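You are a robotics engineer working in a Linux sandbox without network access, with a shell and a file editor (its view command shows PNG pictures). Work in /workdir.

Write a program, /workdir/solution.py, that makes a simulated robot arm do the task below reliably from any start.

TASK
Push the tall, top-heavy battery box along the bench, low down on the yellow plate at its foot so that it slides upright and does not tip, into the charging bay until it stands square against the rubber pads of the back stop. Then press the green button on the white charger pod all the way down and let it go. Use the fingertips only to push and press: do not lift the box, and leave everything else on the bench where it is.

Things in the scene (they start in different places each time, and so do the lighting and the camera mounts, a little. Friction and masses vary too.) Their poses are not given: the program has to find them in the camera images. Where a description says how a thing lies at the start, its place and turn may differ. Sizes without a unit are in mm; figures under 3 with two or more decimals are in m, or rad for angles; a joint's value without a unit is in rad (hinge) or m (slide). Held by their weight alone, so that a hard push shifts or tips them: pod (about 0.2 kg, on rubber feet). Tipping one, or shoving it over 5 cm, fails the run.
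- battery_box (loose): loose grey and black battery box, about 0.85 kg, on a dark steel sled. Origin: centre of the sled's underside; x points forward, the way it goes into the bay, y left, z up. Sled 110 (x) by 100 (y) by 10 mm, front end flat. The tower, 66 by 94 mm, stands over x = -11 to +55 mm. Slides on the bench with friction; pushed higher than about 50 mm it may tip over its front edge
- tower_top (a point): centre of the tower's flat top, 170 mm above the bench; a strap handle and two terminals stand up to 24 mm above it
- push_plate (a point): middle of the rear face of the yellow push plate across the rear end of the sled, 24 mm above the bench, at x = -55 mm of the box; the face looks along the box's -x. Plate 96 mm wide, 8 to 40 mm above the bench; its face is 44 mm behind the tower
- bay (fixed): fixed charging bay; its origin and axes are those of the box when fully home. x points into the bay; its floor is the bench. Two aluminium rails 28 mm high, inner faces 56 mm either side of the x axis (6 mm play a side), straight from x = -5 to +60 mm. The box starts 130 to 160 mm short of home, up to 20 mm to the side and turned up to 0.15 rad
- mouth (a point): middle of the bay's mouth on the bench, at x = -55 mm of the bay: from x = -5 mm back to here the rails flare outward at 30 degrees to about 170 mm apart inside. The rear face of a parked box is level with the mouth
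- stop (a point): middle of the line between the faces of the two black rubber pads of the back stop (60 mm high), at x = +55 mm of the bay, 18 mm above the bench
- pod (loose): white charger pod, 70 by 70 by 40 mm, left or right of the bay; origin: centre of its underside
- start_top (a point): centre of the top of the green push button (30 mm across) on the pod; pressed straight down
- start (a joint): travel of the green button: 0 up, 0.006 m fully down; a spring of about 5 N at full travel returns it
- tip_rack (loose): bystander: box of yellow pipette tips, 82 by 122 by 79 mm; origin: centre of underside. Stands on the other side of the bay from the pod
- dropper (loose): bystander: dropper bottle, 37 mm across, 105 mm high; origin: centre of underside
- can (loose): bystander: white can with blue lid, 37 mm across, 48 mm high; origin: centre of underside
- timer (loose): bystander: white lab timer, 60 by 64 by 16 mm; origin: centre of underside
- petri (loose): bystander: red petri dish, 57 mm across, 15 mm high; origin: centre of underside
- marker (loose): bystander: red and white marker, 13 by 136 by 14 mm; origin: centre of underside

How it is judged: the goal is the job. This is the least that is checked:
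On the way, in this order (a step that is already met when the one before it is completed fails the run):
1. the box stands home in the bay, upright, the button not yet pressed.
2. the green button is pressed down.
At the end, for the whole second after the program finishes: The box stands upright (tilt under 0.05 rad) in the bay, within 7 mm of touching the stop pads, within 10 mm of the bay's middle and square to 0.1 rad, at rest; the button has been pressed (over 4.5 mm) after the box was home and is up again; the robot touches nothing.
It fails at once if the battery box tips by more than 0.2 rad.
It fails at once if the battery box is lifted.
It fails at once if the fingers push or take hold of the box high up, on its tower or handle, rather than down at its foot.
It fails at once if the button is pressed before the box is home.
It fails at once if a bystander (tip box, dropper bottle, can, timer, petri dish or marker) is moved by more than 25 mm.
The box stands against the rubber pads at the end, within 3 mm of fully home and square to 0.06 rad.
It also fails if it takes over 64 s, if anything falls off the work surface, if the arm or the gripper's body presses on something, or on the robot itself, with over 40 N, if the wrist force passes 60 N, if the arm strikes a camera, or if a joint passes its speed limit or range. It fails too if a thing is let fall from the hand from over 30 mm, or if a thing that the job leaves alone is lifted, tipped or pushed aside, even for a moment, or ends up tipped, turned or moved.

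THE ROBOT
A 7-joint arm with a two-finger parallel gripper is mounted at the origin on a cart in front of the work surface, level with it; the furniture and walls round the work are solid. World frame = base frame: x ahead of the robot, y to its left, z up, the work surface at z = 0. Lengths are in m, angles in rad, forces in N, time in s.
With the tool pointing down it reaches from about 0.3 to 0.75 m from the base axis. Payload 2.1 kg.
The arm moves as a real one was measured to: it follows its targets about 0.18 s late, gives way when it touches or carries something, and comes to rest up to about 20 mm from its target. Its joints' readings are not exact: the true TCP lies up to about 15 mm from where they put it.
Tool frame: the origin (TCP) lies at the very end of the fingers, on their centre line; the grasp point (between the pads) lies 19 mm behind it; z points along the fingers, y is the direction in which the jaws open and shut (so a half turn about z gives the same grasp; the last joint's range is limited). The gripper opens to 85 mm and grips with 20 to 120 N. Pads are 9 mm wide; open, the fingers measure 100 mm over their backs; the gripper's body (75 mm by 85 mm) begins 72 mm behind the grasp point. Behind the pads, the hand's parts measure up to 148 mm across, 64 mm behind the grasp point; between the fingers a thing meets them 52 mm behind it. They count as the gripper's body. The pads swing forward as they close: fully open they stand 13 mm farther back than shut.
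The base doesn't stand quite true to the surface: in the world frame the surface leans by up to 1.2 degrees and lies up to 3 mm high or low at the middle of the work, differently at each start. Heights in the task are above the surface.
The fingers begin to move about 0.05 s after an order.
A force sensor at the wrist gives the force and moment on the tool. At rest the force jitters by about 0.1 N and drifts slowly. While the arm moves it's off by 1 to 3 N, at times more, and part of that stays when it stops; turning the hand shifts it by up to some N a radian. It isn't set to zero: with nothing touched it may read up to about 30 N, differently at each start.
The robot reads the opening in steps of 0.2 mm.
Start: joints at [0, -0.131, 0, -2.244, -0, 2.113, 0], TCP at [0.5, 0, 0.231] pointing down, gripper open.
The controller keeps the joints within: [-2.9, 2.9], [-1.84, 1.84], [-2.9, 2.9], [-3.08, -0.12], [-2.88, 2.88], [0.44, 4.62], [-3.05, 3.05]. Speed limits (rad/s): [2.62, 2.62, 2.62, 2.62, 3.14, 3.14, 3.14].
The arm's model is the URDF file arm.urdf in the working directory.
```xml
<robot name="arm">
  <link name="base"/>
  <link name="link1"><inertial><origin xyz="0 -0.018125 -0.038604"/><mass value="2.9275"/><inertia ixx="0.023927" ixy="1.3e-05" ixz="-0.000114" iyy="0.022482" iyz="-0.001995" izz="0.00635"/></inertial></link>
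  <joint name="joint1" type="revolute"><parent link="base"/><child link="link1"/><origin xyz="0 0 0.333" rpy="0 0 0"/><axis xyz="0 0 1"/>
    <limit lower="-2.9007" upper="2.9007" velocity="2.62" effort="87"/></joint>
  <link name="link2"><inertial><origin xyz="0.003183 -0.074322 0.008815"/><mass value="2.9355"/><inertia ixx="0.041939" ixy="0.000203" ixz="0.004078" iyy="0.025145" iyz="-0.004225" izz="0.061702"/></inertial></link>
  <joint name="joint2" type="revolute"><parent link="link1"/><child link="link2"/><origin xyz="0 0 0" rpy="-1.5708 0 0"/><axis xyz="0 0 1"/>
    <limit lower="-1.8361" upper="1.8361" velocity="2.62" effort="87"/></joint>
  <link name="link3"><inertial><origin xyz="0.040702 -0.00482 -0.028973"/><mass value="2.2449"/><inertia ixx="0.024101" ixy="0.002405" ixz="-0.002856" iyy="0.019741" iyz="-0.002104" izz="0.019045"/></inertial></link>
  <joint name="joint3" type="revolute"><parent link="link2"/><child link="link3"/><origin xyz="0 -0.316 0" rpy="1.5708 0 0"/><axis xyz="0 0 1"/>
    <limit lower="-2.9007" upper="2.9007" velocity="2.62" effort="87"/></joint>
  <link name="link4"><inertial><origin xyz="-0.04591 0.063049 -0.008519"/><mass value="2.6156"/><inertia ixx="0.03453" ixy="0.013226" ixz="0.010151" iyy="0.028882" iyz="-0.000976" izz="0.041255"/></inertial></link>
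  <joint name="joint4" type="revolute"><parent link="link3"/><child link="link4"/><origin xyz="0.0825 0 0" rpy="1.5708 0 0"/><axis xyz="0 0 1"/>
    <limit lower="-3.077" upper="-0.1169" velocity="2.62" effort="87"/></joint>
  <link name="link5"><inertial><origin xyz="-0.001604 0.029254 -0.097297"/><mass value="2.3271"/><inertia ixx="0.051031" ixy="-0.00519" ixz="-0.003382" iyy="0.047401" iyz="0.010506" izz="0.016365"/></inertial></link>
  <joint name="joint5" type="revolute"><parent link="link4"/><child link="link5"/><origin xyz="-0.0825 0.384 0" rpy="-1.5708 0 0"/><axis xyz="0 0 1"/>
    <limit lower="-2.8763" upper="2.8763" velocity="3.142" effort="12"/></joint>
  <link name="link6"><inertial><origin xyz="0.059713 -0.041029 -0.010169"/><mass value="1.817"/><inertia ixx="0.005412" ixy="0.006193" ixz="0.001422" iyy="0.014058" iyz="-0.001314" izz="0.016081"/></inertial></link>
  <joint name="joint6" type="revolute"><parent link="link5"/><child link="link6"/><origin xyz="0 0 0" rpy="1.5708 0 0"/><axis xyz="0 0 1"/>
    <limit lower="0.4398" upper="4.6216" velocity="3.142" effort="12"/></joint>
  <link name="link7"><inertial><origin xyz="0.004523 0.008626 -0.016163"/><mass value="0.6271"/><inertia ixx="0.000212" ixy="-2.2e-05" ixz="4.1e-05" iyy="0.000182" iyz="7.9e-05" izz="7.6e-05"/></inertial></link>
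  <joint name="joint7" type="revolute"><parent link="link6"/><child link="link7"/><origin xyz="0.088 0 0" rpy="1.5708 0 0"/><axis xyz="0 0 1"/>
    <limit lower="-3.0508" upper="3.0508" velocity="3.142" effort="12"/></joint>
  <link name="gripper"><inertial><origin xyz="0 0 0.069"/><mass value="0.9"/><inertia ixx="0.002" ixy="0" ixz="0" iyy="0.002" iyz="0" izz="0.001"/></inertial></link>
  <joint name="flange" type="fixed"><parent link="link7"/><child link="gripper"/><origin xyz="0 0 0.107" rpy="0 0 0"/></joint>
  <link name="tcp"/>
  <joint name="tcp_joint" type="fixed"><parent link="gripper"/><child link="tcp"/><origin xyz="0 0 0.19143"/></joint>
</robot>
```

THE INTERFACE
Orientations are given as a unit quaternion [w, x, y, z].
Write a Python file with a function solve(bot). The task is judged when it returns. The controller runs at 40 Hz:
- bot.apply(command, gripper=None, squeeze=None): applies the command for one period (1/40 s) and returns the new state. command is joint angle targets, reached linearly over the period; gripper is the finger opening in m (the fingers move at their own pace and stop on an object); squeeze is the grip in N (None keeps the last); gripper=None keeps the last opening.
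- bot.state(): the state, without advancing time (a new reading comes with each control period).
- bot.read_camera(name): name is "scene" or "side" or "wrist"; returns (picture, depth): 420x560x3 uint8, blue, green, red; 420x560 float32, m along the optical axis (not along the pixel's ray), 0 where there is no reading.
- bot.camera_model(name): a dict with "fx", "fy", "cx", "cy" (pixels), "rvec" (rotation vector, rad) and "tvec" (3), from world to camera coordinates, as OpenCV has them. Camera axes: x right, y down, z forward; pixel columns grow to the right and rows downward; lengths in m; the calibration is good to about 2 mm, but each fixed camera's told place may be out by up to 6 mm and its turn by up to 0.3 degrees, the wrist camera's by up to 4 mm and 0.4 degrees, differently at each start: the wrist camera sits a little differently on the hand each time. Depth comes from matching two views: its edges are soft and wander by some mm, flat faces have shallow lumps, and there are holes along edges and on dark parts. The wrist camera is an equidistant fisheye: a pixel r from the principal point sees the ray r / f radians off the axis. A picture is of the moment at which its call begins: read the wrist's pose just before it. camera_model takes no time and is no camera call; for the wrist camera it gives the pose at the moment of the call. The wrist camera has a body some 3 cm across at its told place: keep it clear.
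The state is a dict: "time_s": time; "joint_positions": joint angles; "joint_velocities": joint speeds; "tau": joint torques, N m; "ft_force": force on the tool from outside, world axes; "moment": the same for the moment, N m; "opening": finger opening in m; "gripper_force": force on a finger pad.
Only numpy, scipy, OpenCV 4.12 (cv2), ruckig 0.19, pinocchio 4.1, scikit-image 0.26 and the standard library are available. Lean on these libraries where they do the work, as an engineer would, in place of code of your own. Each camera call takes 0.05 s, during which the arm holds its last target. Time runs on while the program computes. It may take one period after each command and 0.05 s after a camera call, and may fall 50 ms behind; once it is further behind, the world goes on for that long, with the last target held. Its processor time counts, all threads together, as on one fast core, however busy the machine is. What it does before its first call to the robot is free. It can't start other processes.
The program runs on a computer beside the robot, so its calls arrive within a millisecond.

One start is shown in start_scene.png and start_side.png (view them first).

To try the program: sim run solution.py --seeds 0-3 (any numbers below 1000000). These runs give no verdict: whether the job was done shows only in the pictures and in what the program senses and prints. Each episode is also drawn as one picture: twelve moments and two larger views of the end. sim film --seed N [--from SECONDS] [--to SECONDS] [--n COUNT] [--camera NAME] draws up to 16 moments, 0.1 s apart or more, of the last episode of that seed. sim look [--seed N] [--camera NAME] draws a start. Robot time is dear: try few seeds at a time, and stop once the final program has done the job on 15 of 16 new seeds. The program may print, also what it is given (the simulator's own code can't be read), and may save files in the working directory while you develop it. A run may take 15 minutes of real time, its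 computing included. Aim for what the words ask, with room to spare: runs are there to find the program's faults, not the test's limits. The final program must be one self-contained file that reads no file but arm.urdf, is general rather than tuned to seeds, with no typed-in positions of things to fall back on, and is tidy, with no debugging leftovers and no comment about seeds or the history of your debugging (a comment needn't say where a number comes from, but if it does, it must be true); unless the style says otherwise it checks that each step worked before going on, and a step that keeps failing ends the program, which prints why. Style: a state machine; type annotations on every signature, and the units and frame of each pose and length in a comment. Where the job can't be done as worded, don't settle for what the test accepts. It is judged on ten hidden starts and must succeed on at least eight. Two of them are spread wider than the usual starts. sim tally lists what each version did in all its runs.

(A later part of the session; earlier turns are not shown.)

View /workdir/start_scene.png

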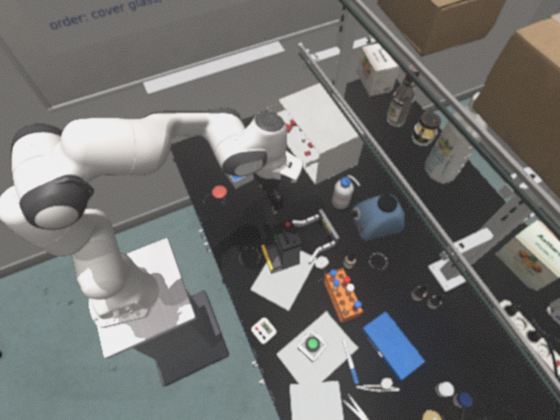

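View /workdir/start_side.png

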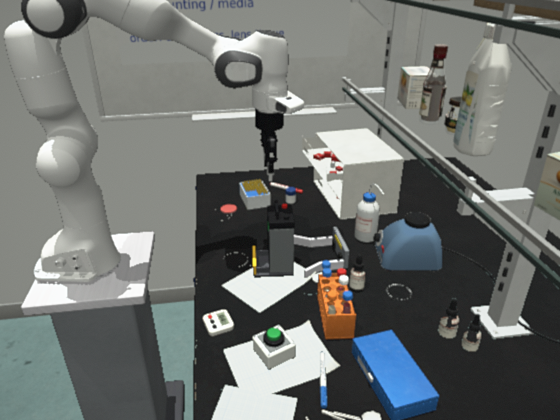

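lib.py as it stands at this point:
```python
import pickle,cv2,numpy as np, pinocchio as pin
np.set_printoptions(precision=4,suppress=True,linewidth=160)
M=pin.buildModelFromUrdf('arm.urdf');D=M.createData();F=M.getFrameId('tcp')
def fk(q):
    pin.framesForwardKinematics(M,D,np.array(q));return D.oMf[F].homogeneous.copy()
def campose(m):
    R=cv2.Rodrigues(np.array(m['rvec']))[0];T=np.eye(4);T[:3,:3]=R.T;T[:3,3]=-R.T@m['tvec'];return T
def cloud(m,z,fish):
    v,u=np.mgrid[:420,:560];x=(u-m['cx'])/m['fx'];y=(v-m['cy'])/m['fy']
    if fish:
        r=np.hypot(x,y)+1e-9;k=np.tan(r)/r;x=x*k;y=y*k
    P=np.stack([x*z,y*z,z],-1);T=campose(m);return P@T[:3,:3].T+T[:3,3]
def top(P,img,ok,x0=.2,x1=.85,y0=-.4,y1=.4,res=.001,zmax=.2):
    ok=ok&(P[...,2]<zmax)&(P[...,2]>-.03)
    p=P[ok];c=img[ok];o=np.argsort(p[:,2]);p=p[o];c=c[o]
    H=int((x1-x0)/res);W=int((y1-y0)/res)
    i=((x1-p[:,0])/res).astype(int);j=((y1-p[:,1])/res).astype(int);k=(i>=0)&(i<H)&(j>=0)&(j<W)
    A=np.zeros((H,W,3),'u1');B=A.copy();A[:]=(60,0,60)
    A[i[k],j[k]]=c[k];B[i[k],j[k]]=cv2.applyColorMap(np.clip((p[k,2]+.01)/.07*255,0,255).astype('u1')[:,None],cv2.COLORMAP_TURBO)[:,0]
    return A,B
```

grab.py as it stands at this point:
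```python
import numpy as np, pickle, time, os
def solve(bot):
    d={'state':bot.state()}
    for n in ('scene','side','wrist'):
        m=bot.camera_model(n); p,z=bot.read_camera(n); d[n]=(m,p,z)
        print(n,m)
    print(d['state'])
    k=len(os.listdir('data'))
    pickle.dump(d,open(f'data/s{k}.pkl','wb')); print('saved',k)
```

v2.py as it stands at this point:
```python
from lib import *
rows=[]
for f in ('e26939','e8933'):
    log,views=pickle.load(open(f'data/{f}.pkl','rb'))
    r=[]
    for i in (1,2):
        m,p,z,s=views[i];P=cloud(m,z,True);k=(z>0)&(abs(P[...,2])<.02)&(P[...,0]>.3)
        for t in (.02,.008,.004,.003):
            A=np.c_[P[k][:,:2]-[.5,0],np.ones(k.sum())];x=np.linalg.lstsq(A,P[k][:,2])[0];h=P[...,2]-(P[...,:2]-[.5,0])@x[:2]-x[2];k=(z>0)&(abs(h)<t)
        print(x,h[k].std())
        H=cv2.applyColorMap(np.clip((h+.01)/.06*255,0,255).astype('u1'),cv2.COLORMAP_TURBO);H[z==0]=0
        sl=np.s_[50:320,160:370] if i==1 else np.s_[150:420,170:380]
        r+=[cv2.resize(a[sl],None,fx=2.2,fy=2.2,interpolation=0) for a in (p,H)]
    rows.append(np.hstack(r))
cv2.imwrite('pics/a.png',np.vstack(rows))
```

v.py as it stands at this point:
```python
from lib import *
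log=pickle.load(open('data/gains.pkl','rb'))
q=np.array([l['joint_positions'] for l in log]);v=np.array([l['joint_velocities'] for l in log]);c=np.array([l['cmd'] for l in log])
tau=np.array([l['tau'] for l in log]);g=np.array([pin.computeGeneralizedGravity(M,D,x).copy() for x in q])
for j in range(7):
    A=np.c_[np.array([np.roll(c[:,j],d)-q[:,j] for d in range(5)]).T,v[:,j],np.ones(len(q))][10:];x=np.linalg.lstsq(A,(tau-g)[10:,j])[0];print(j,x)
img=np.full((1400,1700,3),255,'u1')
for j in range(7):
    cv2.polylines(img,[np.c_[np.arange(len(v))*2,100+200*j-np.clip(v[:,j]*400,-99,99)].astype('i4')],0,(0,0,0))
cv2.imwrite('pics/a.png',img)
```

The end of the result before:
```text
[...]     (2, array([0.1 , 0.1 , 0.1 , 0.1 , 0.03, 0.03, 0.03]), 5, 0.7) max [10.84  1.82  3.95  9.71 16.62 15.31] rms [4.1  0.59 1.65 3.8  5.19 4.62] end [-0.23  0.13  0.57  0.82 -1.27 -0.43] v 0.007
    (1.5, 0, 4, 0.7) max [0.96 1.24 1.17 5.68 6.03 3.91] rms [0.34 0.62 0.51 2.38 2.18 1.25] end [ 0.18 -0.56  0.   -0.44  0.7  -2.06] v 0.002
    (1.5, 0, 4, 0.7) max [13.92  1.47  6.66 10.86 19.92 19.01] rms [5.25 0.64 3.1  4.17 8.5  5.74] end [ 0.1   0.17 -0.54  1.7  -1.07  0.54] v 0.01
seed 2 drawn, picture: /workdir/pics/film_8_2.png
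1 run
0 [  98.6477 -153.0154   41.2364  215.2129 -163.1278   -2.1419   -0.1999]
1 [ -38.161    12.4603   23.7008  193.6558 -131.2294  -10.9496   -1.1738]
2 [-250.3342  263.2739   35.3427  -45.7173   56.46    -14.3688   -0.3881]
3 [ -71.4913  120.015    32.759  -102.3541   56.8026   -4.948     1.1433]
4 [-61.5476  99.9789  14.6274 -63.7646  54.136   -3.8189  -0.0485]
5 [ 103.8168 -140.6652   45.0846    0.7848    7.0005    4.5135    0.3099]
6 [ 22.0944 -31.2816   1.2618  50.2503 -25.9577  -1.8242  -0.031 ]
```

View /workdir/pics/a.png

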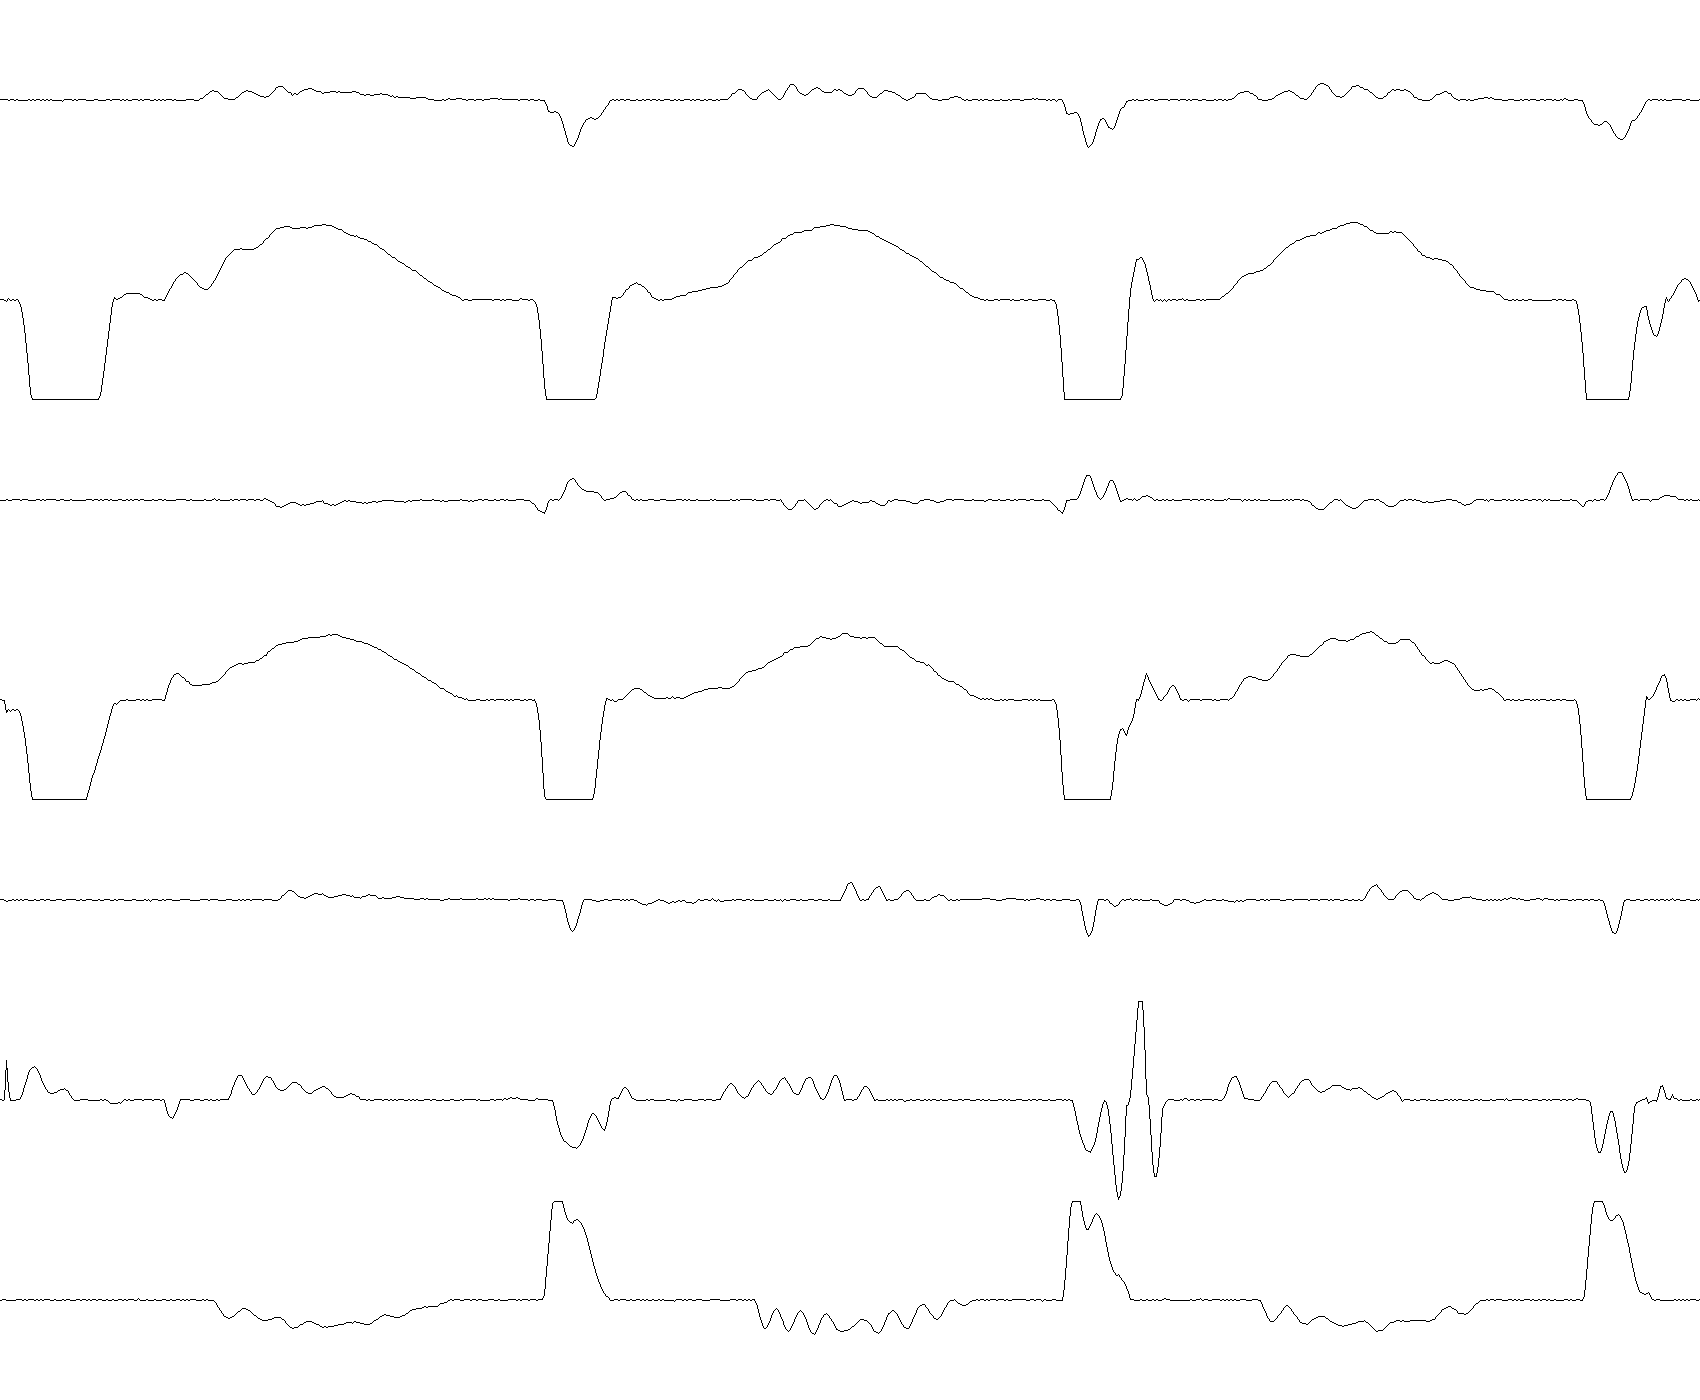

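```bash
cd /workdir; cat > solution.py <<'E'
"""Push the battery box home into its charging bay, then press the green button.

A state machine (see Job):

    FIND_BOX -> SURVEY -> LINE_UP -> PUSH -> WITHDRAW -> SURVEY (again, as the check)
                  `-- box is home --> FIND_BUTTON -> PRESS -> RELEASE -> DONE

The box is pushed with two spread fingertips, so that it can be steered as well as moved.
Whatever is touched is first measured from close by with the wrist camera, which cancels
most of the error in the joint readings.

Units are m, rad, N and s throughout. Frames:
    world  the robot's base frame, as the joint readings put it
    bench  the world frame levelled on the bench as one picture shows it (z = 0 on the bench)
    box    origin under the centre of the sled, x forward, y left
    bay    the box frame when the box is fully home
A planar pose is [x, y, yaw]. A hand pose is [x, y, z, yaw, tilt] of the TCP in the world frame;
tilt leans the wrist back towards the base, from fingers straight down.
"""
from __future__ import annotations

from enum import Enum, auto
from pathlib import Path
from typing import Any, Callable

import cv2
import numpy as np
import pinocchio as pin
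import ruckig
from scipy import ndimage, optimize, stats
from scipy.spatial.transform import Rotation

Array = np.ndarray

DT = 1 / 40                 # s, control period
TIME_LIMIT = 64.0           # s

# The box (m, box frame).
SLED_HALF_LENGTH = 0.055
PLATE_WIDTH = 0.096
PLATE_THICKNESS = 0.008
PLATE_TOP = 0.040
TOWER_CENTRE_X = 0.022
TOWER_TOP = 0.170

# The bay (m, bay frame).
RAIL_TOP = 0.028
RAIL_CENTRE_Y = 0.060       # centre line of a rail's straight part
RAIL_BEND_X = -0.004        # where that line turns into the flare
RAIL_END_X = 0.055
MOUTH_X = -0.055
FLARE_ANGLE = np.radians(30)
HOME_TOLERANCE = np.array([0.003, 0.008, 0.05])     # planar pose of the box, bay frame

# The button (m).
BUTTON_DIAMETER = 0.030
BUTTON_TRAVEL = 0.006
POD_HEIGHT = 0.040

# The hand (m; heights are of the TCP above the bench).
OPEN, SPREAD, SHUT = 0.085, 0.064, 0.0              # finger openings
TRAVEL_HEIGHT = 0.28        # clears the box's handle
LOOK_HEIGHT = 0.115         # the whole plate shows below the fingertips
PUSH_HEIGHT = 0.017         # spread fingertips end about 6 mm short of the TCP: mid-plate
PUSH_TILT = 0.10            # rad, keeps the gripper's body away from the tower
TIP_AHEAD = 0.004           # from the TCP to the fingertips' leading edge
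STAND_OFF = 0.022           # between fingertips and plate on the way down and up
SURVEY_BACK = 0.070         # the TCP surveys from this far short of the bay's origin
FAST, SLOW = 0.25, 0.08     # m/s

# Forces (N).
BUMP_FORCE = 15.0           # stops a move that should touch nothing
SEAT_FORCE = 12.0           # well above the box's sliding friction
PRESS_FORCE = 11.0          # well above the button's spring


class StepFailed(Exception):
    """A step did not do what it should, and the job can't go on."""


# ---------------------------------------------------------------------------------------------
# Planar geometry
# ---------------------------------------------------------------------------------------------

def turn(yaw: float) -> Array:
    """2x2 rotation matrix for yaw (rad)."""
    return np.array([[np.cos(yaw), -np.sin(yaw)], [np.sin(yaw), np.cos(yaw)]])


def to_parent(frame: Array, points: Array) -> Array:
    """Points (..., 2; m) given in a planar frame, expressed in that frame's parent."""
    return np.asarray(points) @ turn(frame[2]).T + frame[:2]


def to_local(frame: Array, points: Array) -> Array:
    """Points (..., 2; m) given in a planar frame's parent, expressed in that frame."""
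    return (np.asarray(points) - frame[:2]) @ turn(frame[2])


def compose(frame: Array, pose: Array) -> Array:
    """A planar pose (m, rad) given in a frame, expressed in that frame's parent."""
    return np.append(to_parent(frame, pose[:2]), frame[2] + pose[2])


def relative(frame: Array, pose: Array) -> Array:
    """A planar pose (m, rad) given in a frame's parent, expressed in that frame."""
    return np.append(to_local(frame, pose[:2]), pose[2] - frame[2])


# ---------------------------------------------------------------------------------------------
# Perception
# ---------------------------------------------------------------------------------------------

class View:
    """One colour and depth picture, with its geometry in the bench frame."""

    def __init__(self, model: dict[str, Any], picture: Array, depth: Array, fisheye: bool) -> None:
        self.picture = picture
        self.hsv = cv2.cvtColor(picture, cv2.COLOR_BGR2HSV)
        self.valid = depth > 0
        self.focal = np.array([model["fx"], model["fy"]])       # pixels
        self.centre = np.array([model["cx"], model["cy"]])      # pixels
        self.fisheye = fisheye

        rows, columns = np.indices(depth.shape)
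        slopes = (np.dstack([columns, rows]) - self.centre) / self.focal
        if fisheye:
            angle = np.maximum(np.linalg.norm(slopes, axis=2, keepdims=True), 1e-9)
            slopes *= np.tan(angle) / angle
        rays = np.dstack([slopes, np.ones(depth.shape)])        # camera frame, unit depth

        world_from_camera = pin.SE3(pin.exp3(np.ravel(model["rvec"])), np.ravel(model["tvec"])).inverse()
        sample = (rays[::6, ::6] * depth[::6, ::6, None])[self.valid[::6, ::6]]
        self.world_from_bench = self._fit_bench(
            sample @ world_from_camera.rotation.T + world_from_camera.translation)
        self.camera = self.world_from_bench.inverse() * world_from_camera   # pose, bench frame
        self.rays = rays @ self.camera.rotation.T
        self.points = self.camera.translation + self.rays * depth[..., None]    # m, bench frame
        self.height = np.where(self.valid, self.points[..., 2], np.nan)         # m above the bench

    @staticmethod
    def _fit_bench(points: Array) -> pin.SE3:
        """The bench frame's pose in the world, from points (n, 3; m, world frame)."""
        reach = np.linalg.norm(points[:, :2], axis=1)
        points = points[(np.abs(points[:, 2]) < 0.04) & (reach > 0.28) & (reach < 0.8)]
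        if len(points) < 100:
            raise StepFailed("the camera shows too little of the bench")
        design = np.column_stack([points[:, :2], np.ones(len(points))])
        plane = optimize.least_squares(
            lambda p: design @ p - points[:, 2], [0, 0, np.median(points[:, 2])],
            jac=lambda p: design.copy(), loss="cauchy", f_scale=0.0015).x
        level = Rotation.align_vectors([[-plane[0], -plane[1], 1]], [[0, 0, 1]])[0]
        return pin.SE3(level.as_matrix(), np.array([0, 0, plane[2]]))

    def to_world(self, xy: Array, height: float) -> Array:
        """World position (m) of the point at xy and height (m, bench frame)."""
        return self.world_from_bench.act(np.append(xy, height))

    def on_level(self, mask: Array, height: float) -> Array:
        """Where the masked pixels' rays meet the given height: (n, 2; m, bench frame)."""
        rays, eye = self.rays[mask], self.camera.translation
        return eye[:2] + rays[:, :2] * (height - eye[2]) / rays[:, 2:]

    def sample(self, image: Array, xy: Array, height: float) -> Array:
        """Values of a one-channel image where the points at xy (..., 2; m, bench frame) show."""
        points = np.concatenate([xy, np.full(xy.shape[:-1] + (1,), height)], axis=-1)
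        local = (points - self.camera.translation) @ self.camera.rotation
        slopes = local[..., :2] / local[..., 2:]
        if self.fisheye:
            radius = np.maximum(np.linalg.norm(slopes, axis=-1, keepdims=True), 1e-9)
            slopes *= np.arctan(radius) / radius
        pixels = slopes * self.focal + self.centre
        return ndimage.map_coordinates(image, [pixels[..., 1], pixels[..., 0]], order=1)

    def blobs(self, hues: tuple[int, int], saturation: int, pixels: int) -> list[Array]:
        """Masks of the patches of one colour that have enough pixels, largest first."""
        mask = cv2.inRange(self.hsv, (hues[0], saturation, 35), (hues[1], 255, 255))
        _, labels, sizes, _ = cv2.connectedComponentsWithStats(mask)
        areas = sizes[1:, cv2.CC_STAT_AREA]
        masks = [labels == i + 1 for i in np.argsort(-areas)[:30] if areas[i] >= pixels]
        return [m for m in masks if (m & self.valid).sum() >= pixels / 2]


def find_box(view: View) -> Array | None:
    """Planar pose of the box (bench frame): a yellow strip of the plate's size and height."""
    for blob in view.blobs(hues=(17, 36), saturation=120, pixels=80):
        if abs(np.nanpercentile(view.height[blob], 90) - PLATE_TOP) > 0.009:
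            continue
        centre, sides, degrees = cv2.minAreaRect(view.on_level(blob, PLATE_TOP).astype(np.float32))
        if not (PLATE_WIDTH - 0.010 < max(sides) < PLATE_WIDTH + 0.025 and min(sides) < 0.04):
            continue
        yaw = np.radians(degrees + (90 if sides[0] > sides[1] else 0))
        yaw = (yaw + np.pi / 2) % np.pi - np.pi / 2     # the plate faces the robot
        box = fit_plate(view, np.array([*centre, yaw]))
        if box is not None:
            return box
    return None


def fit_plate(view: View, rough: Array) -> Array | None:
    """Planar pose of the box from the plate's rough planar pose (both bench frame).

    Of the plate's outline, the long edge farthest from the camera belongs to its top whichever
    face shows, so that edge gives x and yaw; the ends of the top give y.
    """
    blue, green, red = cv2.split(view.picture.astype(np.float32))
    yellow = np.maximum(np.minimum(red, green) - blue, 0)
    step = 0.0002   # m between samples

    def outer_edges(lines: Array, frame: Array) -> Array:
        """On each line of points (n, m, 2; m, in frame), the last one that is yellow."""
        values = view.sample(yellow, to_parent(frame, lines), PLATE_TOP)
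        inside = values > 0.5 * values.max(axis=1, keepdims=True)
        return lines[np.arange(len(lines)), -1 - np.argmax(inside[:, ::-1], axis=1)]

    away = 1.0 if to_local(rough, view.camera.translation[:2])[0] < 0 else -1.0
    across = np.dstack(np.meshgrid(away * np.arange(-0.005, 0.025, step), np.linspace(-0.04, 0.04, 41)))
    edge = outer_edges(across, rough)
    slope, offset, _, _ = stats.theilslopes(edge[:, 0], edge[:, 1], method="joint")
    top = compose(rough, np.array([offset - away * PLATE_THICKNESS / 2, 0, -np.arctan(slope)]))

    along = np.arange(0.040, 0.065, step)
    ends = outer_edges(np.array([np.column_stack([0 * along, side * along]) for side in (1, -1)]), top)[:, 1]
    if abs(ends[0] - ends[1] - PLATE_WIDTH) > 0.006:
        return None
    return compose(top, np.array([SLED_HALF_LENGTH - PLATE_THICKNESS / 2, ends.mean(), 0]))


def box_is_upright(view: View, box: Array) -> bool:
    """Whether the tower's top is where the planar pose of the box (bench frame) puts it."""
    top = to_local(box, view.points[np.abs(view.height - TOWER_TOP) < 0.005][:, :2])
    top = top[np.all(np.abs(top - [TOWER_CENTRE_X, 0]) < 0.06, axis=1)]
    if len(top) < 200:
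        return False
    return bool(np.linalg.norm(np.percentile(top, [3, 97], axis=0).mean(axis=0) - [TOWER_CENTRE_X, 0]) < 0.010)


def rail_offset(points: Array) -> Array:
    """How far points (n, 2; m, bay frame) lie outside the nearer rail's centre line (m)."""
    past_bend = np.maximum(RAIL_BEND_X - points[:, 0], 0)
    offset = np.abs(points[:, 1]) - RAIL_CENTRE_Y - past_bend * np.tan(FLARE_ANGLE)
    return offset * np.where(past_bend > 0, np.cos(FLARE_ANGLE), 1)


def find_bay(view: View, box: Array) -> Array | None:
    """Planar pose of the bay from the tops of its rails, near the box (both bench frame)."""
    tops = view.on_level(np.abs(view.height - RAIL_TOP) < 0.006, RAIL_TOP)

    # Coarse: slide and turn a drawing of the rails over a map of what has their height.
    cell = 0.002                                            # m
    map_corner, map_cells = np.array([-0.12, -0.22]), (220, 220)        # m, box frame
    drawing_corner, drawing_cells = np.array([-0.10, -0.12]), (100, 120)    # m from the bay's origin
    occupied = np.histogram2d(*((to_local(box, tops) - map_corner) / cell).T, bins=map_cells,
                              range=[(0, n) for n in map_cells])[0] > 0
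    grid = (np.indices(drawing_cells).reshape(2, -1).T + 0.5) * cell + drawing_corner
    candidates = []
    for yaw in np.arange(-0.4, 0.41, 0.04):
        local = grid @ turn(yaw)
        offset = np.abs(rail_offset(local))
        drawing = np.select([offset < 0.004, offset < 0.007, offset < 0.012], [1.0, 0.0, -0.8])
        drawing *= (local[:, 0] > MOUTH_X) & (local[:, 0] < RAIL_END_X)
        match = cv2.matchTemplate(occupied.astype(np.float32),
                                  drawing.reshape(drawing_cells).astype(np.float32), cv2.TM_CCORR)
        best = np.array(np.unravel_index(match.argmax(), match.shape))
        candidates.append((match.max(), np.append(best * cell + map_corner - drawing_corner, yaw)))
    bay = compose(box, max(candidates, key=lambda c: c[0])[1])

    # Fine: fit the centre lines to the points near them.
    for gate in (0.008, 0.006):
        local = to_local(bay, tops)
        near = (np.abs(rail_offset(local)) < gate) & (local[:, 0] > MOUTH_X + 0.008) & (local[:, 0] < RAIL_END_X - 0.008)
        on_flare = local[near, 0] < RAIL_BEND_X
        if min(np.sum(on_flare & (side * local[near, 1] > 0)) for side in (1, -1)) < 50:
            return None
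        bay = optimize.least_squares(lambda pose: rail_offset(to_local(pose, tops[near])), bay).x
    return bay


def find_button(view: View) -> Array | None:
    """Centre of the green button's top (m, bench frame): a green disc just above the pod."""
    for blob in view.blobs(hues=(50, 85), saturation=90, pixels=30):
        height = np.nanpercentile(view.height[blob], 70)
        if not POD_HEIGHT < height < POD_HEIGHT + 0.035:
            continue
        disc = view.on_level(blob, height)
        _, radius = cv2.minEnclosingCircle(disc.astype(np.float32))
        if not 0.7 * BUTTON_DIAMETER < 2 * radius < 1.7 * BUTTON_DIAMETER:
            continue
        # The button's side shows towards the camera; the far rim belongs to its top alone.
        middle = disc.mean(axis=0)
        sight = middle - view.camera.translation[:2]
        frame = np.append(middle, np.arctan2(sight[1], sight[0]))
        far_rim = np.percentile(to_local(frame, disc)[:, 0], 99.7)
        centre = to_parent(frame, [far_rim - BUTTON_DIAMETER / 2, 0])
        if np.linalg.norm(centre) < 0.8:
            return np.append(centre, height)
    return None


# ---------------------------------------------------------------------------------------------
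# The arm
# ---------------------------------------------------------------------------------------------

class Arm:
    """Moves the hand along references, with an outer loop against the joints' lag and friction."""

    LAG = 0.17                                                              # s
    KP = 1.2
    KI = 3.5                                                                # 1/s
    KD = np.array([0.05, 0.05, 0.05, 0.05, 0.02, 0.02, 0.02])               # s
    FRICTION = np.array([0.008, 0.010, 0.006, 0.008, 0.014, 0.018, 0.012])  # rad of target offset
    MAX_INTEGRAL = 0.06                                                     # rad
    MOVING = [0, 1, 3, 5, 6]    # joints 3 and 5 stay put: the arm works in a vertical plane

    def __init__(self, bot: Any) -> None:
        urdf = Path("arm.urdf")
        self.model = pin.buildModelFromUrdf(str(urdf if urdf.exists() else Path(__file__).with_name(urdf.name)))
        self.data = self.model.createData()
        self.tcp = self.model.getFrameId("tcp")
        self.bot = bot
        self.state = bot.state()
        self.joints = np.array(self.state["joint_positions"])       # rad, the reference
        self.pose = np.append(self.position(), [0.0, 0.0])          # hand pose, the reference
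        self.integral = np.zeros(7)                                 # rad
        self.opening = OPEN                                         # m
        self.force_zero = np.array(self.state["ft_force"])          # N, world axes

    def _tcp_pose(self, joints: Array) -> pin.SE3:
        """Pose of the TCP (world frame) at the given joint angles (rad)."""
        pin.framesForwardKinematics(self.model, self.data, joints)
        return self.data.oMf[self.tcp].copy()

    def _inverse(self, pose: Array) -> Array:
        """Joint angles (rad) for a hand pose close to the present reference."""
        azimuth = np.arctan2(pose[1], pose[0])
        rotation = Rotation.from_euler("ZYZX", [azimuth, -pose[4], pose[3] - azimuth, np.pi][:4]) \
            if False else Rotation.from_euler("ZYZ", [azimuth, -pose[4], pose[3] - azimuth])
        goal = rotation.as_matrix() @ np.diag([1.0, -1.0, -1.0])
        joints = self.joints.copy()
        for _ in range(3):
            now = self._tcp_pose(joints)
            error = np.append(pose[:3] - now.translation, pin.log3(goal @ now.rotation.T))
            jacobian = pin.computeFrameJacobian(self.model, self.data, joints, self.tcp, pin.LOCAL_WORLD_ALIGNED)
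            joints[self.MOVING] += np.linalg.lstsq(jacobian[:, self.MOVING], error, rcond=None)[0]
        if np.any(joints < self.model.lowerPositionLimit + 0.01) or np.any(joints > self.model.upperPositionLimit - 0.01):
            raise StepFailed(f"the point {pose[:3].round(3)} m is out of the arm's reach")
        return joints

    def position(self) -> Array:
        """The TCP's position as read (m, world frame)."""
        return self._tcp_pose(np.array(self.state["joint_positions"])).translation

    def force(self) -> Array:
        """Force on the tool since the last tare (N, world axes)."""
        return self.state["ft_force"] - self.force_zero

    def step(self, pose: Array) -> None:
        """Follow the reference to the given hand pose for one period."""
        joints = self._inverse(pose)
        speed = (joints - self.joints) / DT
        error = self.joints - self.state["joint_positions"]
        self.integral = np.clip(self.integral + self.KI * DT * error, -self.MAX_INTEGRAL, self.MAX_INTEGRAL)
        command = (joints + self.LAG * speed + self.FRICTION * np.tanh(speed / 0.01) + self.integral
                   + self.KP * error + self.KD * (speed - self.state["joint_velocities"]))
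        self.joints, self.pose = joints, np.array(pose)
        self.state = self.bot.apply(command, gripper=self.opening)

    def move(self, goal: Array, speed: float, force_limit: float = BUMP_FORCE) -> None:
        """Move straight to a hand pose at up to speed (m/s), stopping if the force (N) is too high."""
        start = self.pose
        length = max(np.linalg.norm((goal - start) * [1, 1, 1, 0.2, 0.3]), 1e-4)   # m; turns count too
        request, profile = ruckig.InputParameter(1), ruckig.Trajectory(1)
        request.target_position = [length]
        request.max_velocity, request.max_acceleration, request.max_jerk = [speed], [0.5], [2.0]
        ruckig.Ruckig(1).calculate(request, profile)
        for time in np.arange(DT, profile.duration + DT, DT):
            self.step(start + (goal - start) * profile.at_time(min(time, profile.duration))[0][0] / length)
            if np.linalg.norm(self.force()) > force_limit:
                raise StepFailed(f"the hand ran into something at {self.position().round(3)} m")

    def settle(self) -> None:
        """Wait for the hand to rest at its reference, then tare the force sensor."""
        forces = []
        for _ in range(round(1.5 / DT)):
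            self.step(self.pose)
            still = np.abs(self.state["joint_velocities"]).max() < 0.02
            forces = forces + [self.state["ft_force"]] if still else []
            if len(forces) >= 5 and np.linalg.norm(self.position() - self.pose[:3]) < 0.002:
                break
        if np.linalg.norm(self.position() - self.pose[:3]) > 0.008:
            raise StepFailed(f"the hand did not reach {self.pose[:3].round(3)} m")
        self.force_zero = np.mean(forces[-5:] or [self.state["ft_force"]], axis=0)

    def look(self, camera: str = "wrist") -> View:
        """Take a picture; the arm should be at rest."""
        model = self.bot.camera_model(camera)
        picture, depth = self.bot.read_camera(camera)
        return View(model, picture, depth, fisheye=camera == "wrist")


# ---------------------------------------------------------------------------------------------
# Pushing
# ---------------------------------------------------------------------------------------------

def steer(box: Array, advance: float) -> Array:
    """The planar pose of the box (bay frame) after pushing it on by advance (m).

    The middle of the sled's front is aimed at the bay's axis, short of the straight rails. Turning
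    and side-slip are limited so that the line of the pushing force stays between the fingertips:
    then both stay on the plate, and the box moves as if fixed to the hand.
    """
    lever = SLED_HALF_LENGTH + TOWER_CENTRE_X   # m, plate to centre of friction
    gyration = 0.038                            # m, radius of the sled's friction about that centre
    reach = 0.028                               # m, farthest the force's line may lie off the plate's middle
    aim_x = -0.020                              # m, bay frame

    front = to_parent(box, [SLED_HALF_LENGTH, 0])
    course = -front[1] / max(aim_x - front[0], 0.015)
    curvature = np.clip((np.clip(course / 2, -0.15, 0.15) - box[2]) / 0.025, -6.0, 6.0)     # 1/m
    slip = course - box[2] - (SLED_HALF_LENGTH - TOWER_CENTRE_X) * curvature
    turning = gyration ** 2 * curvature
    slip = np.clip(slip, (-reach - turning) / lever, (reach - turning) / lever)
    return compose(box, advance * np.array([1, slip - TOWER_CENTRE_X * curvature, curvature]))


def beyond(value: float, low: float, high: float) -> float:
    """How far value lies outside the band from low to high (signed; 0 inside)."""
    return float(value - np.clip(value, low, high))


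# ---------------------------------------------------------------------------------------------
# The job
# ---------------------------------------------------------------------------------------------

class State(Enum):
    FIND_BOX = auto()
    SURVEY = auto()
    LINE_UP = auto()
    PUSH = auto()
    WITHDRAW = auto()
    FIND_BUTTON = auto()
    PRESS = auto()
    RELEASE = auto()
    DONE = auto()


class Job:
    """The state machine: each state's method does its step, checks it and names the next state."""

    MAX_TRIES = 3

    def __init__(self, arm: Arm) -> None:
        self.arm = arm
        self.view: View                     # the latest picture; it defines the bench frame
        self.box = np.zeros(3)              # planar pose, bench frame
        self.bay = np.zeros(3)              # planar pose, bench frame
        self.button = np.zeros(3)           # m, bench frame: centre of the top, not pressed
        self.seated = False                 # the last push ended against something firm, near home
        self.pressed = False                # the last press bottomed out after the button's travel
        self.pushes = 0
        self.presses = 0

    def run(self) -> None:
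        steps: dict[State, Callable[[], State]] = {
            State.FIND_BOX: self.find_box, State.SURVEY: self.survey, State.LINE_UP: self.line_up,
            State.PUSH: self.push, State.WITHDRAW: self.withdraw, State.FIND_BUTTON: self.find_button,
            State.PRESS: self.press, State.RELEASE: self.release}
        state = State.FIND_BOX
        try:
            while state is not State.DONE:
                state = steps[state]()
        except StepFailed as reason:
            print(f"Gave up in {state.name}: {reason}.")
        else:
            print("Done: the box is home, and the button was pressed and let go.")

    def hand_pose(self, place: Array, height: float, tilt: float = 0.0) -> Array:
        """The hand pose with the TCP at a planar pose and a height (m, bench frame); tilt in rad."""
        return np.append(self.view.to_world(place[:2], height), [place[2], tilt])

    def behind_plate(self, box: Array, gap: float, height: float) -> Array:
        """The hand pose with the fingertips gap (m) behind the plate of a box (bench frame)."""
        return self.hand_pose(compose(box, np.array([-SLED_HALF_LENGTH - TIP_AHEAD - gap, 0, 0])), height, PUSH_TILT)

    def observe(self, what: str, detect: Callable[[View], Array | None], shifts: list[tuple[float, float, float]]) -> Array:
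        """Detect something with the wrist camera: from here, else from each shift (m, world axes)."""
        start = self.arm.pose
        for shift in [(0.0, 0.0, 0.0), *shifts]:
            self.arm.move(start + np.append(shift, [0, 0]), FAST)
            self.arm.settle()
            self.view = self.arm.look()
            found = detect(self.view)
            if found is not None:
                return found
        raise StepFailed(f"the camera does not show {what}")

    def find_box(self) -> State:
        """Rise clear of the box and find it; the bay lies ahead of it."""
        self.arm.move(np.array([*self.arm.pose[:2], TRAVEL_HEIGHT, 0, 0]), FAST)
        self.box = self.observe("the box", find_box, [(-0.06, 0, 0.04), (0, 0.12, 0.04), (0, -0.12, 0.04)])
        self.bay = compose(self.box, np.array([0.145, 0, 0]))
        return State.SURVEY

    def survey(self) -> State:
        """Measure the box and the bay in one picture from above, and decide whether it is home."""
        def box_and_bay(view: View) -> Array | None:
            box = find_box(view)
            bay = None if box is None else find_bay(view, box)
            return None if bay is None else np.array([box, bay])

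        self.arm.opening = OPEN
        self.arm.move(self.hand_pose(compose(self.bay, np.array([-SURVEY_BACK, 0, 0])), TRAVEL_HEIGHT), FAST)
        self.box, self.bay = self.observe("the box and the bay", box_and_bay, [(0.025, 0, 0.03), (-0.04, 0, 0.03)])
        if not box_is_upright(self.view, self.box):
            raise StepFailed("the box does not stand upright")
        error = relative(self.bay, self.box)
        print(f"Box in the bay frame: x {error[0]:+.4f} m, y {error[1]:+.4f} m, yaw {error[2]:+.3f} rad.")
        if self.seated and np.all(np.abs(error) < HOME_TOLERANCE):
            return State.FIND_BUTTON
        if self.pushes == self.MAX_TRIES:
            raise StepFailed(f"the box is not home after {self.pushes} pushes")
        return State.LINE_UP

    def line_up(self) -> State:
        """Come down behind the plate, measuring it again on the way."""
        bay_from_box = relative(self.box, self.bay)
        self.arm.move(self.behind_plate(self.box, STAND_OFF, TRAVEL_HEIGHT), FAST)
        self.arm.move(self.behind_plate(self.box, STAND_OFF, LOOK_HEIGHT), FAST)
        box = self.observe("the push plate", find_box, [(0, 0, 0.03), (0, 0, 0.06)])
        if np.linalg.norm(box[:2] - self.box[:2]) > 0.03:
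            raise StepFailed("the push plate is not where the survey put it")
        self.box, self.bay = box, compose(box, bay_from_box)
        self.arm.opening = SPREAD
        self.arm.move(self.behind_plate(self.box, STAND_OFF, PUSH_HEIGHT + 0.05), FAST)
        self.arm.move(self.behind_plate(self.box, STAND_OFF, PUSH_HEIGHT), SLOW)
        self.arm.settle()
        return State.PUSH

    def push(self) -> State:
        """Steer the box into the bay until it will go no farther."""
        self.pushes += 1
        start = relative(self.bay, self.box)
        box = compose(start, np.array([-STAND_OFF, 0, 0]))  # bay frame, as if it were at the fingertips
        aside, lift = 0.0, 0.0                              # m the hand has given way: bay y, and up
        speed, force = 0.0, np.zeros(3)                     # m/s; N, bay axes
        while force[0] > -SEAT_FORCE and box[0] < 0.020:
            wanted = np.interp(box[0], [-0.025, -0.010], [0.030, 0.010]) * np.interp(-force[0], [7, SEAT_FORCE], [1, 0.3])
            speed += np.clip(wanted - speed, -0.2 * DT, 0.06 * DT)
            if box[0] > start[0] + 0.003:
                box = steer(box, speed * DT)
                # Let the rails guide the box, and bear down lightly so that the pads never drag it up.
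                aside = np.clip(aside + 0.004 * DT * beyond(force[1], -2.0, 2.0), -0.020, 0.020)
                lift = np.clip(lift + 0.002 * DT * beyond(force[2], 0.7, 2.0), -0.006, 0.006)
            else:
                box = compose(box, np.array([speed * DT, 0, 0]))
            self.box = compose(self.bay, box + [0, aside, 0])
            self.arm.step(self.behind_plate(self.box, 0.0, PUSH_HEIGHT + lift))
            felt = self.arm.force()
            force += 0.5 * (np.append(felt[:2] @ turn(self.bay[2]), felt[2]) - force)
        tip_x = to_local(self.bay, self.view.world_from_bench.actInv(self.arm.position())[:2])[0] + TIP_AHEAD
        short = MOUTH_X - tip_x
        self.seated = force[0] <= -SEAT_FORCE and abs(short) < 0.015
        print(f"Push {self.pushes} ended at {-force[0]:.1f} N, {short:+.4f} m short of home by the arm's reading.")
        return State.WITHDRAW

    def withdraw(self) -> State:
        """Back off the plate before rising, so that nothing drags on it."""
        clear = self.behind_plate(self.box, STAND_OFF + 0.008, PUSH_HEIGHT)
        clear[2] = self.arm.pose[2]
        self.arm.move(clear, SLOW, force_limit=2 * SEAT_FORCE)
        self.arm.settle()
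        self.arm.move(self.behind_plate(self.box, STAND_OFF + 0.008, TRAVEL_HEIGHT), FAST)
        return State.SURVEY

    def find_button(self) -> State:
        """Find the button with any camera, then measure it from just above with the fingers shut."""
        button = find_button(self.view)
        for camera in ("scene", "side"):
            if button is None:
                self.view = self.arm.look(camera)
                button = find_button(self.view)
        if button is None:
            raise StepFailed("no camera shows the green button")
        self.arm.opening = SHUT
        place = np.append(button[:2], self.bay[2])
        self.arm.move(self.hand_pose(place, TRAVEL_HEIGHT), FAST)
        self.arm.move(self.hand_pose(place, button[2] + 0.08), FAST)
        self.button = self.observe("the green button", find_button, [(0, 0, 0.04), (0.02, 0, 0.08)])
        return State.PRESS

    def press(self) -> State:
        """Press straight down until the button bottoms out, feeling its travel on the way."""
        self.presses += 1
        place, height = np.append(self.button[:2], self.bay[2]), self.button[2] + 0.012
        self.arm.move(self.hand_pose(place, height + 0.02), FAST)
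        self.arm.move(self.hand_pose(place, height), SLOW)
        self.arm.settle()
        if self.arm.state["opening"] > 0.005:
            raise StepFailed("the fingers did not shut")
        trace = []      # TCP height (m, world frame) and upward force (N)
        while self.arm.force()[2] < PRESS_FORCE and height > self.button[2] - 0.030:
            height -= 0.012 * DT
            self.arm.step(self.hand_pose(place, height))
            trace.append((self.arm.position()[2], self.arm.force()[2]))
        heights, forces = np.array(trace).T
        travel = heights[forces < 1.5].min(initial=heights[0]) - heights[-1]
        self.pressed = forces[-1] >= PRESS_FORCE and travel > BUTTON_TRAVEL / 2
        print(f"Press {self.presses} ended at {forces[-1]:.1f} N after {travel:.4f} m of travel.")
        for _ in range(round(0.2 / DT)):
            self.arm.step(self.arm.pose)
        return State.RELEASE

    def release(self) -> State:
        """Lift off the button and see that it is up again."""
        place = np.append(self.button[:2], self.bay[2])
        self.arm.move(self.hand_pose(place, self.button[2] + 0.08), SLOW, force_limit=2 * PRESS_FORCE)
        button = self.observe("the green button", find_button, [(0, 0, 0.04), (0.02, 0, 0.08)])
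        if button[2] < self.button[2] - BUTTON_TRAVEL / 2:
            raise StepFailed("the button has not come up again")
        self.button = button
        if self.pressed:
            return State.DONE
        if self.presses == self.MAX_TRIES:
            raise StepFailed(f"the button did not go down in {self.presses} presses")
        return State.PRESS


def solve(bot: Any) -> None:
    """Do the job with the given robot."""
    Job(Arm(bot)).run()
E
python3 - <<'E'
s=open('/workdir/solution.py').read()
a=s.index('        rotation = Rotation.from_euler("ZYZX"');b=s.index('        goal = rotation')
s=s[:a]+'        rotation = Rotation.from_euler("ZYZ", [azimuth, -pose[4], pose[3] - azimuth])\n'+s[b:]
open('/workdir/solution.py','w').write(s)
E
cat > t.py <<'E'
from lib import *
import solution as S,time
def rep(tag,m,p,z,fish=True):
    t=time.time();v=S.View(m,p,z,fish);t1=time.time();b=S.find_box(v);t2=time.time();bay=None if b is None else S.find_bay(v,b);t3=time.time()
    print(tag,'box',b,'up',b is not None and S.box_is_upright(v,b),'bay',bay,'rel',None if bay is None else S.relative(bay,b),'btn',S.find_button(v),np.round([t1-t,t2-t1,t3-t2],2))
    return v,b,bay
for k in range(4):
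    d=pickle.load(open(f'data/s{k}.pkl','rb'))
    for n in ('wrist','scene','side'):rep(f's{k}{n}',*d[n],n=='wrist')
ims=[]
for f in ('e26939','e8933'):
    log,views=pickle.load(open(f'data/{f}.pkl','rb'))
    for i in range(3):
        v,b,bay=rep(f'{f} {i}',*views[i][:3])
        if i==1:
            g=np.dstack(np.meshgrid(np.arange(-.08,.09,.00025),np.arange(-.11,.11,.00025)))
            im=np.dstack([v.sample(v.picture[...,c],S.to_parent(bay,g),.028) for c in range(3)])
            o=S.rail_offset(g.reshape(-1,2)).reshape(g.shape[:2]);im[abs(abs(o)-.004)<.00015]=(0,0,255);im[abs(abs(g[...,0])-.055)<.00015]=(0,255,0)
            ims.append(im)
        if b is not None:
            g=np.dstack(np.meshgrid(np.arange(-.085,-.03,.00025),np.arange(-.11,.11,.00025)))
            im=np.dstack([v.sample(v.picture[...,c],S.to_parent(b,g),.04) for c in range(3)])
            im[(abs(abs(g[...,0]+.051)-.004)<.00013)|(abs(abs(g[...,1])-.048)<.00013)]=(0,0,255);ims.append(im)
cv2.imwrite('pics/a.png',np.hstack(ims))
for s0 in ([-.13,.02,.15],[-.13,.02,-.15],[-.13,.03,.22],[-.16,.02,0],[-.13,0,.15]):
    b=np.array(s0);out=[]
    while b[0]<0:
        b=S.steer(b,.0005);out.append(b)
    out=np.array(out);print(s0,[ (round(np.interp(x,out[:,0],out[:,1]+.055*out[:,2])*1e3,1),round(np.interp(x,out[:,0],out[:,2]),3)) for x in (-.1,-.08,-.06,-.03,0)].__repr__().replace('np.float64',''))
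E
python3 t.py
```

View /workdir/pics/a.png

```text
s0wrist box [ 0.517   0.0251 -0.3042] up True bay None rel None btn [ 0.4706 -0.2777  0.0621] [0.07 0.01 0.03]
s0scene box None up False bay None rel None btn [ 0.4617 -0.2618  0.0607] [0.02 0.01 0.  ]
s0side box None up False bay None rel None btn [ 0.4661 -0.2706  0.0598] [0.03 0.   0.  ]
s1wrist box [ 0.4908  0.0305 -0.0683] up True bay None rel None btn [ 0.4705 -0.2271  0.0621] [0.04 0.01 0.03]
s1scene box None up False bay None rel None btn [ 0.4667 -0.2166  0.0609] [0.03 0.01 0.  ]
s1side box None up False bay None rel None btn [ 0.4681 -0.2203  0.0591] [0.03 0.   0.  ]
s2wrist box [0.4818 0.0184 0.1518] up True bay [0.6254 0.0484 0.1854] rel [-0.1466 -0.003  -0.0336] btn [0.4472 0.2726 0.0623] [0.04 0.01 0.03]
s2scene box [0.4794 0.035  0.1668] up False bay None rel None btn None [0.03 0.01 0.02]
s2side box None up False bay None rel None btn None [0.02 0.   0.  ]
s3wrist box [ 0.4812  0.0908 -0.1253] up True bay None rel None btn [ 0.4293 -0.2292  0.0618] [0.03 0.01 0.02]
s3scene box [ 0.4713  0.107  -0.132 ] up False bay None rel None btn [ 0.4173 -0.2179  0.0627] [0.03 0.01 0.03]
s3side box None up False bay None rel None btn [ 0.4193 -0.2194  0.0596] [0.03 0.   0.  ]
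e26939 0 box [ 0.4811  0.0909 -0.1253] up True bay None rel None btn [ 0.4293 -0.2291  0.0619] [0.04 0.01 0.03]
e26939 1 box [ 0.4843  0.0897 -0.1316] up True bay [ 0.6088  0.0474 -0.1995] rel [-0.1304  0.0168  0.0679] btn [ 0.4311 -0.2324  0.0619] [0.04 0.01 0.03]
e26939 2 box None up False bay None rel None btn None [0.03 0.01 0.  ]
e8933 0 box [0.4818 0.0184 0.1518] up True bay [0.6256 0.0484 0.1867] rel [-0.1468 -0.0028 -0.0349] btn [0.4472 0.2725 0.0624] [0.03 0.01 0.03]
e8933 1 box [0.4847 0.0153 0.1394] up True bay [0.6274 0.0443 0.1688] rel [-0.1456 -0.0046 -0.0294] btn [0.4507 0.2706 0.0623] [0.04 0.01 0.03]
e8933 2 box None up False bay None rel None btn [0.443  0.2839 0.0619] [0.03 0.01 0.  ]
[-0.13, 0.02, 0.15] [((16.7), (-0.027)), ((7.0), (-0.096)), ((1.8), (-0.103)), ((0.2), (-0.045)), ((0.0), (-0.015))]
[-0.13, 0.02, -0.15] [((5.3), (-0.118)), ((1.6), (-0.101)), ((0.4), (-0.06)), ((0.1), (-0.021)), ((0.0), (-0.007))]
[-0.13, 0.03, 0.22] [((32.7), (0.041)), ((23.6), (-0.062)), ((13.6), (-0.112)), ((2.1), (-0.122)), ((0.3), (-0.053))]
[-0.16, 0.02, 0] [((5.9), (-0.107)), ((1.8), (-0.101)), ((0.4), (-0.061)), ((0.1), (-0.022)), ((0.0), (-0.007))]
[-0.13, 0, 0.15] [((3.7), (-0.002)), ((1.1), (-0.035)), ((0.3), (-0.026)), ((0.0), (-0.01)), ((0.0), (-0.003))]
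```

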